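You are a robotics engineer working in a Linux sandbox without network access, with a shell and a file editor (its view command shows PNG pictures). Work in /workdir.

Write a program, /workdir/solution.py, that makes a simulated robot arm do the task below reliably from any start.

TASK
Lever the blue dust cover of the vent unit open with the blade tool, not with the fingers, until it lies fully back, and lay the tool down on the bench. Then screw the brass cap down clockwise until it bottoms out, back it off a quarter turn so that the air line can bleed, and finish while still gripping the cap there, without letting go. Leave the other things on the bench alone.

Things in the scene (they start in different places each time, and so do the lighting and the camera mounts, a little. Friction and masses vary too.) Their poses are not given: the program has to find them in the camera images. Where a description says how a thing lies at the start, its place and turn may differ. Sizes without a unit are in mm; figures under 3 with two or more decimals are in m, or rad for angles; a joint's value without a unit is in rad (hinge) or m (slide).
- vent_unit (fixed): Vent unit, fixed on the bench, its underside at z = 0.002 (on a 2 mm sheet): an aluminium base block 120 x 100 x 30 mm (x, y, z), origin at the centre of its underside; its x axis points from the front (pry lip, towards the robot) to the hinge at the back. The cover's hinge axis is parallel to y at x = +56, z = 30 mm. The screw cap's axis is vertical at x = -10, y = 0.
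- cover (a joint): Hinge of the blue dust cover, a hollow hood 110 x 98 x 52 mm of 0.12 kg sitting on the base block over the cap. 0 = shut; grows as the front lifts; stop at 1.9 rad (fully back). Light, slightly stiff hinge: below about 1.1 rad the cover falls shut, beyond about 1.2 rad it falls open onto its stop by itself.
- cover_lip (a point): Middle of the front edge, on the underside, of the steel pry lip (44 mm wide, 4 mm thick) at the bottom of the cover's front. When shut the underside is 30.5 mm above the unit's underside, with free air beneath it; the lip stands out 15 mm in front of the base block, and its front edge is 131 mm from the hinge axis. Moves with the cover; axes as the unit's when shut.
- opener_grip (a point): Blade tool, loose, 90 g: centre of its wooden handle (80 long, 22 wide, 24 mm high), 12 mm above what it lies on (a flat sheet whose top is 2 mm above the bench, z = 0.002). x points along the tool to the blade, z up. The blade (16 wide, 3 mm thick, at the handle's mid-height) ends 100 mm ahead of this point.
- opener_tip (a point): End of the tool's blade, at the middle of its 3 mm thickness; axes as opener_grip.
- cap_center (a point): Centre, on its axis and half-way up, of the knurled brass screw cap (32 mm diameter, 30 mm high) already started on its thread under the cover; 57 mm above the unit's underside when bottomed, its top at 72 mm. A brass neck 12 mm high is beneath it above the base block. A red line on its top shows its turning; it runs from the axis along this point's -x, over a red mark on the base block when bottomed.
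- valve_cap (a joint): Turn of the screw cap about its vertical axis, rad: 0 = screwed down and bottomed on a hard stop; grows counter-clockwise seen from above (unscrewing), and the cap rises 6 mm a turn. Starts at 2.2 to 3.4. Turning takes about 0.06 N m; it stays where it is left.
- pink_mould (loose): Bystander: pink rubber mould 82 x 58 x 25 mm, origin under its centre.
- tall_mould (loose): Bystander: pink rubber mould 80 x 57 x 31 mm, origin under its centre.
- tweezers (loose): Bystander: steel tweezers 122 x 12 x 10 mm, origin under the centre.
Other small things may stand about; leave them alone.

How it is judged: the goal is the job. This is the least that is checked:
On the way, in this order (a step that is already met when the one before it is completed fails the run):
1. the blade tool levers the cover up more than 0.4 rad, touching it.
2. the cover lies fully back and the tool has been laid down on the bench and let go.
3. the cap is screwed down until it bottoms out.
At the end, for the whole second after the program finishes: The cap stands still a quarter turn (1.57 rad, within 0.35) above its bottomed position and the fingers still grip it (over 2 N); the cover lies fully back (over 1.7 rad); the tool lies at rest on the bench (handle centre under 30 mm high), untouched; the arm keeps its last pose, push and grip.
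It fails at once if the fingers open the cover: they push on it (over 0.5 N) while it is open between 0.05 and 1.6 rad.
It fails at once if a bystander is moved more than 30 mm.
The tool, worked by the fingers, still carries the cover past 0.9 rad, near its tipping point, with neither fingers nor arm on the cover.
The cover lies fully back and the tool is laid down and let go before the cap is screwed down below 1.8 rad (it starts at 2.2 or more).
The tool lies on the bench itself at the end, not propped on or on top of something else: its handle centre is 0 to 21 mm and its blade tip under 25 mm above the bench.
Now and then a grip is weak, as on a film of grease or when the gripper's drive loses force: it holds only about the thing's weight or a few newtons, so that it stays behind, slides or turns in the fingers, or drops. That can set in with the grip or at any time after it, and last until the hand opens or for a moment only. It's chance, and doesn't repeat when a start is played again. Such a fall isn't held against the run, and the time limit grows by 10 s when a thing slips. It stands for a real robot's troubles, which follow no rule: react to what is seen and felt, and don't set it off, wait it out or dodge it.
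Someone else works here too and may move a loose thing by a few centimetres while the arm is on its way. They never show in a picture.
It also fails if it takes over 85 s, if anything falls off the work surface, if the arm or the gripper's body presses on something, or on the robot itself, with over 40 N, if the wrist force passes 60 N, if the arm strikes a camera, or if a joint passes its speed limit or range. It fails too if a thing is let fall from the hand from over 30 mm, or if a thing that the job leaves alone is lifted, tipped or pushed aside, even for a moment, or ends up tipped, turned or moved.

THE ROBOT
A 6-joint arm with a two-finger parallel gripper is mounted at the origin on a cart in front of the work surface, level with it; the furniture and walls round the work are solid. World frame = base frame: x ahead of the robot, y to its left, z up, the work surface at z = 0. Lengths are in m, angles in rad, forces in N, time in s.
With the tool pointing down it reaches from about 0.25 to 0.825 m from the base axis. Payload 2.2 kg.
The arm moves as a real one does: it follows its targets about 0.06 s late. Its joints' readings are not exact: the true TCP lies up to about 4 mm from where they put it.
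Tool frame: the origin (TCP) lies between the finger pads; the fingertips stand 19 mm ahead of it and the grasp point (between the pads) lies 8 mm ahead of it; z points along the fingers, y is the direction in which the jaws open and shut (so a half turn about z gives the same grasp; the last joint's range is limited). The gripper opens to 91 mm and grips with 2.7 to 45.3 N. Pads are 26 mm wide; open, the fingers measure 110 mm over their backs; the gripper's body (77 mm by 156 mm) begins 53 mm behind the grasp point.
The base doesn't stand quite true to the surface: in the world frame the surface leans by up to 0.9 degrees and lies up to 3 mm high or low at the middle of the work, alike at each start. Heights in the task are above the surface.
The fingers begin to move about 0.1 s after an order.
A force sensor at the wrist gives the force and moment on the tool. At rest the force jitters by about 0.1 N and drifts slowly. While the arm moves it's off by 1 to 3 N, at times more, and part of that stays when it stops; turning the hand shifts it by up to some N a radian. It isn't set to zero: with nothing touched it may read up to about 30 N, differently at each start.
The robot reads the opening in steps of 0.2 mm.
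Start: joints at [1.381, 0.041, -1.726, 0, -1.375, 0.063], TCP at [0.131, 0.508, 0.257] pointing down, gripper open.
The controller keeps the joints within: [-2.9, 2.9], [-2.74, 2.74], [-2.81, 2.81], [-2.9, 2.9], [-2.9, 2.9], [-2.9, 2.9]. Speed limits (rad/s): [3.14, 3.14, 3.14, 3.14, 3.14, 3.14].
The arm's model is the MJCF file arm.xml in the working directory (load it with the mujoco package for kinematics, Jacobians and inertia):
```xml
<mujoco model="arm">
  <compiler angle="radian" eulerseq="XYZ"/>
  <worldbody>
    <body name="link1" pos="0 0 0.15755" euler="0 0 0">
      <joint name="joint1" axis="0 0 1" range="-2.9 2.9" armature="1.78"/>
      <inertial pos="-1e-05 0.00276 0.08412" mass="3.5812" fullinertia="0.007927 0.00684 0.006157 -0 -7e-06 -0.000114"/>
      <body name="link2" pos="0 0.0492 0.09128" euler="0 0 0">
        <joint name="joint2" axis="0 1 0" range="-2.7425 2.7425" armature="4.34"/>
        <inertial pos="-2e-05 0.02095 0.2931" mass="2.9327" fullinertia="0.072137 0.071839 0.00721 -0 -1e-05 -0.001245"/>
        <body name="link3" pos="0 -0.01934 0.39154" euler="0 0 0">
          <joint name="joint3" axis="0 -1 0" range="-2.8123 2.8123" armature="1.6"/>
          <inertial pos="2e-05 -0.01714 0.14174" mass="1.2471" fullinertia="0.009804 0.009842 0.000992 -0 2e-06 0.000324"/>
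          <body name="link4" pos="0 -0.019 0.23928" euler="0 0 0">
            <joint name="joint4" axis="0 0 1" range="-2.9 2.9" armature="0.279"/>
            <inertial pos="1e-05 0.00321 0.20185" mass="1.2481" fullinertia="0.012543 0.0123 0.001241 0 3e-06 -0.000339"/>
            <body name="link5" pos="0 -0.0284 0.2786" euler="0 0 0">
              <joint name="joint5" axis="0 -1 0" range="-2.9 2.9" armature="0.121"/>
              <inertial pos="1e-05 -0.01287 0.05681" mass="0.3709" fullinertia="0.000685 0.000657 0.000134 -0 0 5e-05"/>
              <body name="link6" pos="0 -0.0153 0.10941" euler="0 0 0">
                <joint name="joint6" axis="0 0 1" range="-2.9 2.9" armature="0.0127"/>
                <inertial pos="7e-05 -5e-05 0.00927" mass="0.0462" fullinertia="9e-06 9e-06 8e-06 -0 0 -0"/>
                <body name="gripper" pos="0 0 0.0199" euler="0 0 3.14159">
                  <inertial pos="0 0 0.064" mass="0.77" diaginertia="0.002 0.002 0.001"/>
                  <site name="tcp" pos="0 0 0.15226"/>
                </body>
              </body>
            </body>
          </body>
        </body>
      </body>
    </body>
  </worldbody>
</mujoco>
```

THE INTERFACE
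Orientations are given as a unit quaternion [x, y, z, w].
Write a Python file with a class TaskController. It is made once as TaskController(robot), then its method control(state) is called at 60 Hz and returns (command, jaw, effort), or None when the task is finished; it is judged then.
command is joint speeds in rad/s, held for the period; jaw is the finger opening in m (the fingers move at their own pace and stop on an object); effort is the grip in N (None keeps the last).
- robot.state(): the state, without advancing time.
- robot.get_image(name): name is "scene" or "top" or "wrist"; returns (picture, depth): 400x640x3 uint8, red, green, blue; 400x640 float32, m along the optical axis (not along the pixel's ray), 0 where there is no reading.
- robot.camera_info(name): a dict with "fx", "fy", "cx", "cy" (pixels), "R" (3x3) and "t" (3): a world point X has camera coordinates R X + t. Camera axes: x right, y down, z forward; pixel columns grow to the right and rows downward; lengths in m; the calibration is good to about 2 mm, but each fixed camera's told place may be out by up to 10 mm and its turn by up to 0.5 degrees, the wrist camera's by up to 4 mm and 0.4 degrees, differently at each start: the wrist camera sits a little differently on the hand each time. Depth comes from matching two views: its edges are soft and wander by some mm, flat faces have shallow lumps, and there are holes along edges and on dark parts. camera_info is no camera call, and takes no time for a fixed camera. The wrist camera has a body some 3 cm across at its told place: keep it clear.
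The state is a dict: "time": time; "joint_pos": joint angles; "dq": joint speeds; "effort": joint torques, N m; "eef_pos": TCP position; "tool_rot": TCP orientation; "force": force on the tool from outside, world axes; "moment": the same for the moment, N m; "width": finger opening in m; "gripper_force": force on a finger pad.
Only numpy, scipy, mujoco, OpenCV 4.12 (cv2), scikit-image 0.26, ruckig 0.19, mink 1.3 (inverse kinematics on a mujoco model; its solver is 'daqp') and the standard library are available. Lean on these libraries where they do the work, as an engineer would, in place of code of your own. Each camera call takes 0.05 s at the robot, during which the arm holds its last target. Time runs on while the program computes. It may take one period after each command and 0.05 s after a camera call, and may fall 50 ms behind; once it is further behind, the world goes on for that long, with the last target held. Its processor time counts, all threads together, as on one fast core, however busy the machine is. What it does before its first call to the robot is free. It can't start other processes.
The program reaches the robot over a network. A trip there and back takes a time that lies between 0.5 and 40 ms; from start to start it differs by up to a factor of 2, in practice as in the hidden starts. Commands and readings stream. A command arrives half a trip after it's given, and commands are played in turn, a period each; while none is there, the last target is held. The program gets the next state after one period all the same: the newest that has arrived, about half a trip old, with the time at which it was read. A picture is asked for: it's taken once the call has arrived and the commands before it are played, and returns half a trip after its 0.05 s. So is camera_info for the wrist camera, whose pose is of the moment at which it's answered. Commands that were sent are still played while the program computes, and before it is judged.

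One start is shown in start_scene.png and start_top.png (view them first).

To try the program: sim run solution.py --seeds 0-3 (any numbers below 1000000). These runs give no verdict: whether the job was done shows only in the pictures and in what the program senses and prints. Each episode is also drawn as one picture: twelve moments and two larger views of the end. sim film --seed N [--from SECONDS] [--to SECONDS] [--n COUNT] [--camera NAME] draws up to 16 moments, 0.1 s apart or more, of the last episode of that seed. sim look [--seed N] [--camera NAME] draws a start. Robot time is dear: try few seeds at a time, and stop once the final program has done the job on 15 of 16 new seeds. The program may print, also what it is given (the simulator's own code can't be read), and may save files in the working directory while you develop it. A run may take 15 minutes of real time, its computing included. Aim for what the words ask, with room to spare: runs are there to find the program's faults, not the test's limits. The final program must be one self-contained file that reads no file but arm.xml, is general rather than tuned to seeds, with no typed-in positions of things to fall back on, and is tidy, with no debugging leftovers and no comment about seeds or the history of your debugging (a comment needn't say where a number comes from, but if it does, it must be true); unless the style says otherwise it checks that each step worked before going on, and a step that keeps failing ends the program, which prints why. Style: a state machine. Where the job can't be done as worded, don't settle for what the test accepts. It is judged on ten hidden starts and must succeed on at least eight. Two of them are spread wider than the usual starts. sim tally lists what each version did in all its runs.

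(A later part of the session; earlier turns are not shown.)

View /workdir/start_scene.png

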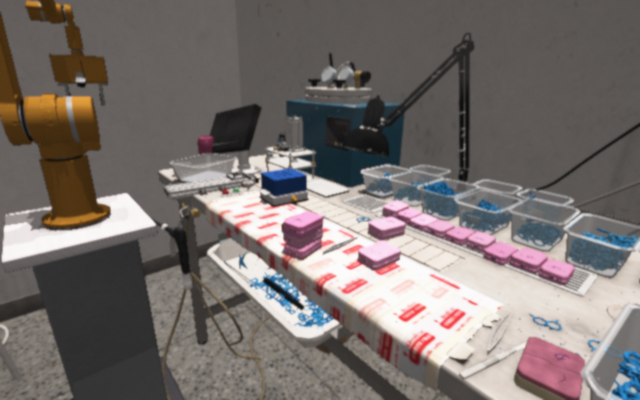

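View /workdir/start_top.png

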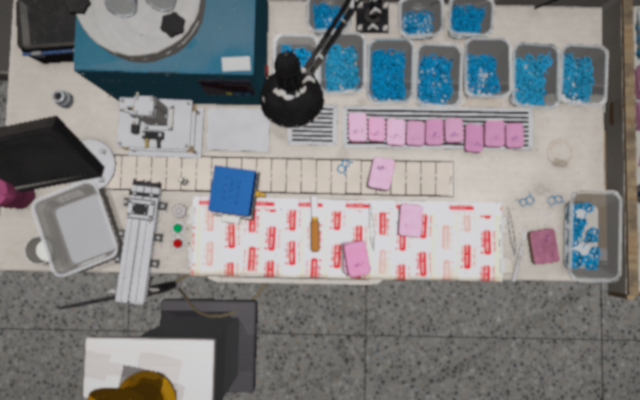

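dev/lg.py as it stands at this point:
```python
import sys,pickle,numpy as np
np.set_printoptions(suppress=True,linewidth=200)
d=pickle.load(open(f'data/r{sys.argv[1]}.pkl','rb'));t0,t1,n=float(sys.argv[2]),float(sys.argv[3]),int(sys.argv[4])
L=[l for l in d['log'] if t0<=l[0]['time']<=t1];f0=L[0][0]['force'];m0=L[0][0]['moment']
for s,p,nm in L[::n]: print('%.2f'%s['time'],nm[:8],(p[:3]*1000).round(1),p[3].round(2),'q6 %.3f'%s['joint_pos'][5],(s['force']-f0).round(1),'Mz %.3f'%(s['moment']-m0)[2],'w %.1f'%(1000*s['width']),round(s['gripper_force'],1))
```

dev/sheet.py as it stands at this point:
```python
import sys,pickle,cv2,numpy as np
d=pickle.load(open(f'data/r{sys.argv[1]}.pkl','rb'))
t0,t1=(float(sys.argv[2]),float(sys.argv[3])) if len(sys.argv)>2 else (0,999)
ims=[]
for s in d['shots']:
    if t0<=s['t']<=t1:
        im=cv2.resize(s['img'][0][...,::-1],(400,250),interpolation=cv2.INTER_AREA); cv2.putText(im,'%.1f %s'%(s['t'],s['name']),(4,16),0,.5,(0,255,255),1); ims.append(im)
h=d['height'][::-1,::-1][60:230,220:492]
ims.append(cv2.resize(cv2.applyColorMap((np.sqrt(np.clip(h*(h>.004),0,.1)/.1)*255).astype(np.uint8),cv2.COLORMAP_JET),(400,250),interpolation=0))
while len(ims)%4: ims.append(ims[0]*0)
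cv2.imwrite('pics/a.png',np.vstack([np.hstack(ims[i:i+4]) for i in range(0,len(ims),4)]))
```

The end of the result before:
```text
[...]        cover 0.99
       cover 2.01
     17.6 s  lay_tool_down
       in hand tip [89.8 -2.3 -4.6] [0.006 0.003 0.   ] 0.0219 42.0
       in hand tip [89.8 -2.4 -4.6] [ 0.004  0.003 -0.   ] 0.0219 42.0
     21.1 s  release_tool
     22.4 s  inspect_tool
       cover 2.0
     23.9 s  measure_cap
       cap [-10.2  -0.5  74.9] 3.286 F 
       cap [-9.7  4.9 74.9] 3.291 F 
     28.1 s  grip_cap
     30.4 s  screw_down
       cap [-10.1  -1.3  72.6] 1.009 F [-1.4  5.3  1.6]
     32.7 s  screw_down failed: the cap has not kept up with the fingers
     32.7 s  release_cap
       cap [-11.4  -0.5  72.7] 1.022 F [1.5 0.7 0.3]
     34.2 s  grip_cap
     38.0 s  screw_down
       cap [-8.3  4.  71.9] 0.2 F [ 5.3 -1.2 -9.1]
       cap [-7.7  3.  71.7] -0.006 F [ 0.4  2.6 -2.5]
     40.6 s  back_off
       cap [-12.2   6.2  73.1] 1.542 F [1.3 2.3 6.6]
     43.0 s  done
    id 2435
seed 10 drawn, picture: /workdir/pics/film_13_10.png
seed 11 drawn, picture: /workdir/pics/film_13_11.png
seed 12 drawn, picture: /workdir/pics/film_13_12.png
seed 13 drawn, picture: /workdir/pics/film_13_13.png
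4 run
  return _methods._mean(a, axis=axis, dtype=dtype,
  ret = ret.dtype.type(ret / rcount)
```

```bash
cd /workdir; python dev/lg.py 7797 6.3 8.4 4; echo; python dev/lg.py 7797 21.4 22.8 4; echo; python dev/lg.py 3992 30.6 32.1 3;echo; python dev/lg.py 2435 30.3 32.7 4; python dev/sheet.py 7797 0 25
```

View /workdir/pics/a.png

```text
6.30 grasp_to [ 399.3 -351.7   21.4] -0.12 q6 -0.729 [0. 0. 0.] Mz 0.000 w 48.1 0.0
6.37 grasp_to [ 399.3 -351.7   20.1] -0.12 q6 -0.730 [-0.2  0.   0.1] Mz 0.006 w 48.1 0.0
6.43 grasp_to [ 399.3 -351.7   18.8] -0.12 q6 -0.730 [-0.2  0.2 -0.5] Mz 0.015 w 48.1 0.0
6.50 grasp_to [ 399.3 -351.7   17.4] -0.12 q6 -0.731 [-0.5  0.3 -0.5] Mz 0.008 w 48.1 0.0
6.57 grasp_to [ 399.3 -351.7   16.1] -0.12 q6 -0.731 [-0.3  0.1 -0.1] Mz 0.016 w 48.1 0.0
6.63 grasp_to [ 399.3 -351.7   15.4] -0.12 q6 -0.732 [-0.1  0.4 -0.2] Mz 0.019 w 48.1 0.0
6.70 grasp_to [ 399.3 -351.7   15.4] -0.12 q6 -0.732 [-0.2  0.3 -0.5] Mz 0.025 w 48.1 0.0
6.77 grasp_to [ 399.3 -351.7   15.4] -0.12 q6 -0.732 [-0.2  0.1 -0.3] Mz 0.012 w 48.1 0.0
6.83 grasp_to [ 399.3 -351.7   15.4] -0.12 q6 -0.732 [-0.3  0.2 -0.2] Mz 0.023 w 45.6 0.0
6.90 grasp_to [ 399.3 -351.7   15.4] -0.12 q6 -0.732 [-0.3  0.  -0.2] Mz 0.021 w 39.5 0.0
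6.97 grasp_to [ 399.3 -351.7   15.4] -0.12 q6 -0.732 [ 0.   0.1 -0.4] Mz 0.019 w 32.4 0.0
7.03 grasp_to [ 399.3 -351.7   15.4] -0.12 q6 -0.732 [-0.1  0.6  0.1] Mz 0.007 w 25.1 0.2
7.10 grasp_to [ 399.3 -351.7   15.4] -0.12 q6 -0.732 [-0.2 -0.1  1.8] Mz -0.013 w 23.4 40.2
7.17 grasp_to [ 399.3 -351.7   15.4] -0.12 q6 -0.732 [0.  0.  1.6] Mz -0.015 w 23.4 40.2
7.23 grasp_to [ 399.3 -351.7   15.4] -0.12 q6 -0.732 [-0.5 -3.5  1.6] Mz 0.026 w 21.9 16.0
7.36 carry_to [ 399.3 -351.7   15.8] -0.12 q6 -0.732 [-0.2  0.4 -0.2] Mz 0.017 w 22.1 2.3
7.42 carry_to [ 399.3 -351.7   18.6] -0.12 q6 -0.732 [-0.1  0.3 -0.3] Mz 0.011 w 22.1 2.2
7.49 carry_to [ 399.3 -351.7   25.4] -0.12 q6 -0.732 [-0.1 -0.4 -1.5] Mz 0.001 w 22.1 2.2
7.56 carry_to [ 399.3 -351.7   34.8] -0.12 q6 -0.730 [-0.4 -0.2 -1.2] Mz 0.017 w 22.1 2.2
7.62 carry_to [ 399.3 -351.7   44.7] -0.12 q6 -0.726 [-0.5  0.1 -0.4] Mz 0.007 w 21.9 2.1
7.69 carry_to [ 399.3 -351.7   53.4] -0.12 q6 -0.722 [-0.5  1.   0.2] Mz 0.017 w 8.6 0.0
7.76 carry_to [ 399.3 -351.7   58.6] -0.12 q6 -0.719 [-0.4 -0.1  0.8] Mz 0.001 w 2.1 0.0
7.83 carry_to [ 399.3 -351.7   60.2] -0.12 q6 -0.717 [ 0.3 -0.1  0.7] Mz 0.004 w 0.6 0.0
7.89 carry_to [ 399.3 -351.7   60.2] -0.12 q6 -0.716 [-0.2  0.1 -0.1] Mz 0.026 w 0.4 0.0
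7.96 carry_to [ 399.3 -351.7   60.2] -0.12 q6 -0.716 [-0.2  0.2 -0.5] Mz 0.025 w 0.4 0.0
8.03 carry_to [ 399.3 -351.7   60.2] -0.12 q6 -0.716 [-0.1  0.  -0.2] Mz 0.021 w 0.4 0.0
8.09 carry_to [ 399.3 -351.7   60.2] -0.12 q6 -0.715 [-0.2  0.1 -0.3] Mz 0.010 w 0.4 0.0
8.21 lay_tool [ 399.3 -351.7   60.2] -0.12 q6 -0.715 [-0.   0.1 -0.3] Mz 0.013 w 0.4 0.0
8.28 lay_tool [ 399.3 -351.7   60.2] -0.12 q6 -0.715 [ 0.1 -0.1 -0.3] Mz 0.010 w 0.4 0.0
8.34 lay_tool [ 399.3 -351.7   60.2] -0.12 q6 -0.715 [-0.1 -0.1 -0.3] Mz 0.009 w 0.4 0.0

21.40 grasp_to [ 413.5 -342.8   20.6] -0.08 q6 -0.936 [0. 0. 0.] Mz 0.000 w 48.1 0.0
21.47 grasp_to [ 413.5 -342.8   19.3] -0.08 q6 -0.937 [ 0.2  0.1 -0. ] Mz 0.001 w 48.1 0.0
21.53 grasp_to [ 413.5 -342.8   18. ] -0.08 q6 -0.938 [-0.1  0.1  0.2] Mz 0.013 w 48.1 0.0
21.60 grasp_to [ 413.5 -342.8   17.6] -0.08 q6 -0.939 [-0.1 -0.1 -0.2] Mz -0.000 w 48.1 0.0
21.67 grasp_to [ 413.5 -342.8   17.6] -0.08 q6 -0.940 [-0.3  0.4 -0.2] Mz 0.003 w 48.1 0.0
21.73 grasp_to [ 413.5 -342.8   17.6] -0.08 q6 -0.940 [-0.3  0.  -0.1] Mz -0.000 w 48.1 0.0
21.80 grasp_to [ 413.5 -342.8   17.6] -0.08 q6 -0.940 [-0.1  0.1  0. ] Mz 0.002 w 44.3 0.0
21.87 grasp_to [ 413.5 -342.8   17.6] -0.08 q6 -0.940 [-0.1  0.2 -0. ] Mz -0.019 w 37.8 0.0
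21.93 grasp_to [ 413.5 -342.8   17.6] -0.08 q6 -0.940 [-0.1  0.3 -0.2] Mz 0.003 w 30.5 0.0
22.00 grasp_to [ 413.5 -342.8   17.6] -0.08 q6 -0.940 [-1.  -0.   2.5] Mz 0.003 w 23.4 33.4
22.07 grasp_to [ 413.5 -342.8   17.6] -0.08 q6 -0.940 [0.1 0.1 0.9] Mz 0.011 w 23.0 40.2
22.13 grasp_to [ 413.5 -342.8   17.6] -0.08 q6 -0.940 [-0.1  0.4  1. ] Mz 0.010 w 23.0 40.2
22.25 carry_to [ 413.5 -342.8   17.6] -0.08 q6 -0.940 [0.2 0.2 1. ] Mz 0.006 w 23.0 40.2
22.32 carry_to [ 413.5 -342.8   18.4] -0.08 q6 -0.940 [0.2 0.4 0.9] Mz 0.008 w 23.0 40.2
22.38 carry_to [ 413.5 -342.8   22.1] -0.08 q6 -0.940 [0.1 0.4 0.9] Mz 0.008 w 23.0 40.2
22.45 carry_to [ 413.5 -342.8   29.8] -0.08 q6 -0.938 [ 0.7 -0.6 -2. ] Mz -0.019 w 23.0 40.1
22.52 carry_to [ 413.5 -342.8   39.5] -0.08 q6 -0.931 [ 0.4  0.2 -1.7] Mz -0.006 w 23.0 40.1
22.58 carry_to [ 413.5 -342.8   49.3] -0.08 q6 -0.923 [ 0.1 -0.1 -1. ] Mz -0.004 w 23.0 40.1
22.65 carry_to [ 413.5 -342.8   57.3] -0.08 q6 -0.915 [-0.2 -0.3 -1.2] Mz 0.014 w 23.0 40.1
22.72 carry_to [ 413.5 -342.8   61.5] -0.08 q6 -0.909 [-0.   0.2 -0.9] Mz 0.006 w 23.0 40.1
22.78 carry_to [ 413.5 -342.8   62.4] -0.08 q6 -0.906 [ 0.1 -0.1  0.1] Mz 0.013 w 23.0 40.1

30.61 grip_cap [ 479.  -180.2   68.3] 1.54 q6 -1.836 [0. 0. 0.] Mz 0.000 w 31.6 22.0
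30.66 grip_cap [ 479.  -180.2   68.4] 1.54 q6 -1.836 [ 0.   0.  -0.1] Mz -0.006 w 31.6 22.0
30.71 grip_cap [ 478.9 -180.2   68.4] 1.54 q6 -1.836 [-0.  -0.1  0.1] Mz -0.012 w 31.6 22.0
30.76 grip_cap [ 478.9 -180.2   68.5] 1.54 q6 -1.836 [ 0.  -0.1  0.1] Mz -0.003 w 31.6 22.0
30.81 screw_do [ 478.8 -180.2   68.5] 1.54 q6 -1.836 [-0.   0.1 -0.1] Mz -0.001 w 31.6 22.0
30.86 screw_do [ 478.8 -180.2   68.5] 1.53 q6 -1.836 [ 0.1  0.1 -0.1] Mz -0.007 w 31.6 22.0
30.91 screw_do [ 478.7 -180.2   68.6] 1.52 q6 -1.833 [-0.1 -0.2 -0.2] Mz 0.045 w 31.6 22.0
30.96 screw_do [ 478.7 -180.2   68.6] 1.49 q6 -1.821 [-0.3 -0.4 -0.3] Mz 0.048 w 31.6 22.0
31.01 screw_do [ 478.6 -180.2   68.6] 1.45 q6 -1.797 [ 0.3  0.1 -0.5] Mz 0.043 w 31.6 22.0
31.06 screw_do [ 478.6 -180.2   68.6] 1.4 q6 -1.761 [ 1.  -1.   1.7] Mz 0.057 w 31.6 22.0
31.11 screw_do [ 478.5 -180.2   68.6] 1.34 q6 -1.713 [ 1.4 -0.5  0.1] Mz 0.055 w 31.6 22.0
31.16 screw_do [ 478.5 -180.2   68.6] 1.27 q6 -1.655 [ 1.7 -0.2 -1.3] Mz 0.063 w 31.6 22.0
31.21 screw_do [ 478.5 -180.2   68.5] 1.21 q6 -1.593 [ 2.  -0.3 -1.3] Mz 0.069 w 31.6 22.0
31.26 screw_do [ 478.5 -180.2   68.5] 1.14 q6 -1.528 [ 3.6 -0.4 -1.3] Mz 0.089 w 31.6 22.0
31.31 screw_do [ 478.5 -180.2   68.4] 1.08 q6 -1.463 [ 3.2 -0.8 -2.6] Mz 0.088 w 31.6 22.0
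31.36 screw_do [ 478.5 -180.2   68.4] 1.01 q6 -1.398 [ 2.8 -1.2 -3.8] Mz 0.100 w 31.6 22.0
31.41 screw_do [ 478.4 -180.2   68.3] 0.95 q6 -1.333 [ 3.5 -1.6 -3.5] Mz 0.126 w 31.6 22.0
31.46 screw_do [ 478.4 -180.2   68.2] 0.88 q6 -1.268 [ 4.4 -0.9 -3.8] Mz 0.149 w 31.6 22.0
31.51 screw_do [ 478.4 -180.2   68.2] 0.82 q6 -1.203 [ 4.4 -1.3 -6.3] Mz 0.166 w 31.6 22.0
31.56 screw_do [ 478.4 -180.2   68.1] 0.75 q6 -1.138 [ 4.1 -1.  -7.6] Mz 0.200 w 31.6 22.0
31.61 screw_do [ 478.4 -180.2   68.1] 0.69 q6 -1.073 [ 6.  -1.6 -5.8] Mz 0.220 w 31.6 22.0
31.66 screw_do [ 478.4 -180.2   68. ] 0.62 q6 -1.008 [ 6.8 -1.4 -7.4] Mz 0.234 w 31.6 22.0
31.71 screw_do [ 478.4 -180.2   67.9] 0.56 q6 -0.943 [ 6.9 -1.4 -9.7] Mz 0.271 w 31.6 22.0
31.76 screw_do [ 478.4 -180.2   67.9] 0.53 q6 -0.879 [  7.2  -0.7 -11. ] Mz 0.285 w 31.6 22.0
31.81 screw_do [ 478.4 -180.2   67.9] 0.53 q6 -0.845 [ 7.3 -0.6 -8.2] Mz 0.299 w 31.6 22.0
31.86 screw_do [ 478.4 -180.2   67.9] 0.53 q6 -0.835 [ 7.  -0.2 -8.1] Mz 0.307 w 31.6 22.0
31.91 screw_do [ 478.4 -180.2   67.9] 0.53 q6 -0.832 [ 7.  -0.1 -7.9] Mz 0.318 w 31.6 22.0
31.96 screw_do [ 478.4 -180.2   67.9] 0.53 q6 -0.832 [ 6.9 -0.1 -8.1] Mz 0.308 w 31.6 22.0
32.07 release_ [ 478.4 -180.2   67.9] 0.53 q6 -0.831 [ 6.8 -0.2 -8.1] Mz 0.310 w 31.6 22.0

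30.31 grip_cap [ 513.3 -250.8   67.5] 1.45 q6 -1.843 [0. 0. 0.] Mz 0.000 w 31.6 22.0
30.38 grip_cap [ 513.3 -250.8   67.5] 1.45 q6 -1.843 [0.1 0.  0. ] Mz -0.011 w 31.6 22.0
30.44 screw_do [ 513.3 -250.8   67.5] 1.45 q6 -1.843 [ 0.  -0.   0.1] Mz -0.009 w 31.6 22.0
30.51 screw_do [ 513.3 -250.8   67.5] 1.44 q6 -1.843 [-0.1  0.1  0.1] Mz -0.009 w 31.6 22.0
30.57 screw_do [ 513.3 -250.8   67.5] 1.42 q6 -1.836 [ 0.1 -0.2  0.1] Mz 0.047 w 31.6 22.0
30.64 screw_do [ 513.3 -250.8   67.4] 1.37 q6 -1.811 [ 0.1  0.1 -0.3] Mz 0.036 w 31.6 22.0
30.71 screw_do [ 513.3 -250.8   67.4] 1.3 q6 -1.766 [ 0.1 -0.5 -1.2] Mz 0.006 w 31.6 22.0
30.77 screw_do [ 513.3 -250.8   67.3] 1.22 q6 -1.700 [ 0.5 -0.8 -3.2] Mz -0.040 w 31.6 22.0
30.84 screw_do [ 513.3 -250.8   67.2] 1.13 q6 -1.619 [ 0.8 -1.1 -5.6] Mz -0.090 w 31.6 22.0
30.91 screw_do [ 513.3 -250.8   67.1] 1.05 q6 -1.534 [ 1.6 -0.7 -7.8] Mz -0.138 w 31.6 22.0
30.98 screw_do [ 513.3 -250.8   66.9] 0.96 q6 -1.447 [ 1.7 -0.9 -9.7] Mz -0.180 w 31.6 22.0
31.04 screw_do [ 513.3 -250.8   66.7] 0.87 q6 -1.361 [  1.   -1.  -10.8] Mz -0.222 w 31.6 22.0
31.11 screw_do [ 513.3 -250.8   66.5] 0.79 q6 -1.274 [ 1.3 -0.4 -8. ] Mz -0.274 w 31.6 22.0
31.18 screw_do [ 513.3 -250.8   66.4] 0.7 q6 -1.187 [ 1.2 -0.3 -9.2] Mz -0.309 w 31.6 22.0
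31.24 screw_do [ 513.3 -250.8   66.2] 0.61 q6 -1.101 [ 1.3  0.1 -9.3] Mz -0.350 w 31.6 22.0
31.31 screw_do [ 513.3 -250.8   66. ] 0.53 q6 -1.014 [ 1.7  0.4 -9.3] Mz -0.373 w 31.6 22.0
31.38 screw_do [ 513.3 -250.8   65.9] 0.44 q6 -0.927 [ 1.6  0.8 -9.3] Mz -0.415 w 31.6 22.0
31.44 screw_do [ 513.3 -250.8   65.7] 0.35 q6 -0.841 [ 1.5  0.3 -9.7] Mz -0.423 w 31.6 22.0
31.51 screw_do [ 513.3 -250.8   65.5] 0.27 q6 -0.754 [ 1.8  1.1 -9.7] Mz -0.460 w 31.6 22.0
31.57 screw_do [ 513.3 -250.8   65.3] 0.18 q6 -0.667 [ 1.7  0.4 -9.9] Mz -0.462 w 31.6 22.0
31.64 screw_do [ 513.3 -250.8   65.1] 0.09 q6 -0.581 [ 2.3  0.7 -9.7] Mz -0.459 w 31.6 22.0
31.71 screw_do [ 513.3 -250.8   64.9] 0.01 q6 -0.494 [  2.1   1.4 -10.1] Mz -0.479 w 31.6 22.0
31.77 screw_do [ 513.3 -250.8   64.7] -0.08 q6 -0.407 [  2.8   1.6 -10.4] Mz -0.469 w 31.6 22.0
31.84 screw_do [ 513.3 -250.8   64.5] -0.17 q6 -0.321 [  1.7   1.7 -10.4] Mz -0.455 w 31.6 22.0
31.91 screw_do [ 513.3 -250.8   64.3] -0.25 q6 -0.234 [ 1.2  2.2 -7.8] Mz -0.463 w 31.6 22.0
31.98 screw_do [ 513.3 -250.8   64.2] -0.34 q6 -0.147 [ 2.5  2.4 -7.7] Mz -0.446 w 31.6 22.0
32.04 screw_do [ 513.3 -250.8   64.1] -0.43 q6 -0.061 [ 2.6  2.9 -7.3] Mz -0.412 w 31.6 22.0
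32.11 screw_do [ 513.3 -250.8   63.9] -0.51 q6 0.026 [ 2.7  3.2 -7.1] Mz -0.398 w 31.6 22.0
32.17 screw_do [ 513.3 -250.7   63.8] -0.6 q6 0.113 [ 3.1  3.3 -7.2] Mz -0.367 w 31.6 22.0
32.24 screw_do [ 513.3 -250.7   63.7] -0.69 q6 0.200 [ 2.1  3.3 -6.4] Mz -0.324 w 31.6 22.0
32.31 screw_do [ 513.3 -250.7   63.5] -0.77 q6 0.286 [ 2.9  3.8 -7.3] Mz -0.286 w 31.6 22.0
32.38 screw_do [ 513.3 -250.7   63.4] -0.84 q6 0.373 [ 2.4  3.9 -6.7] Mz -0.239 w 31.6 22.0
32.44 screw_do [ 513.3 -250.7   63.4] -0.84 q6 0.428 [ 2.7  3.9 -6.6] Mz -0.241 w 31.6 22.0
32.51 screw_do [ 513.3 -250.7   63.4] -0.84 q6 0.439 [ 2.6  3.9 -5.1] Mz -0.219 w 31.6 22.0
32.58 screw_do [ 513.3 -250.7   63.4] -0.84 q6 0.441 [ 0.9  4.6 -1.4] Mz -0.219 w 31.6 22.0
32.69 release_ [ 513.3 -250.7   63.4] -0.84 q6 0.442 [0.3 5.  0.7] Mz -0.220 w 31.6 22.0
```

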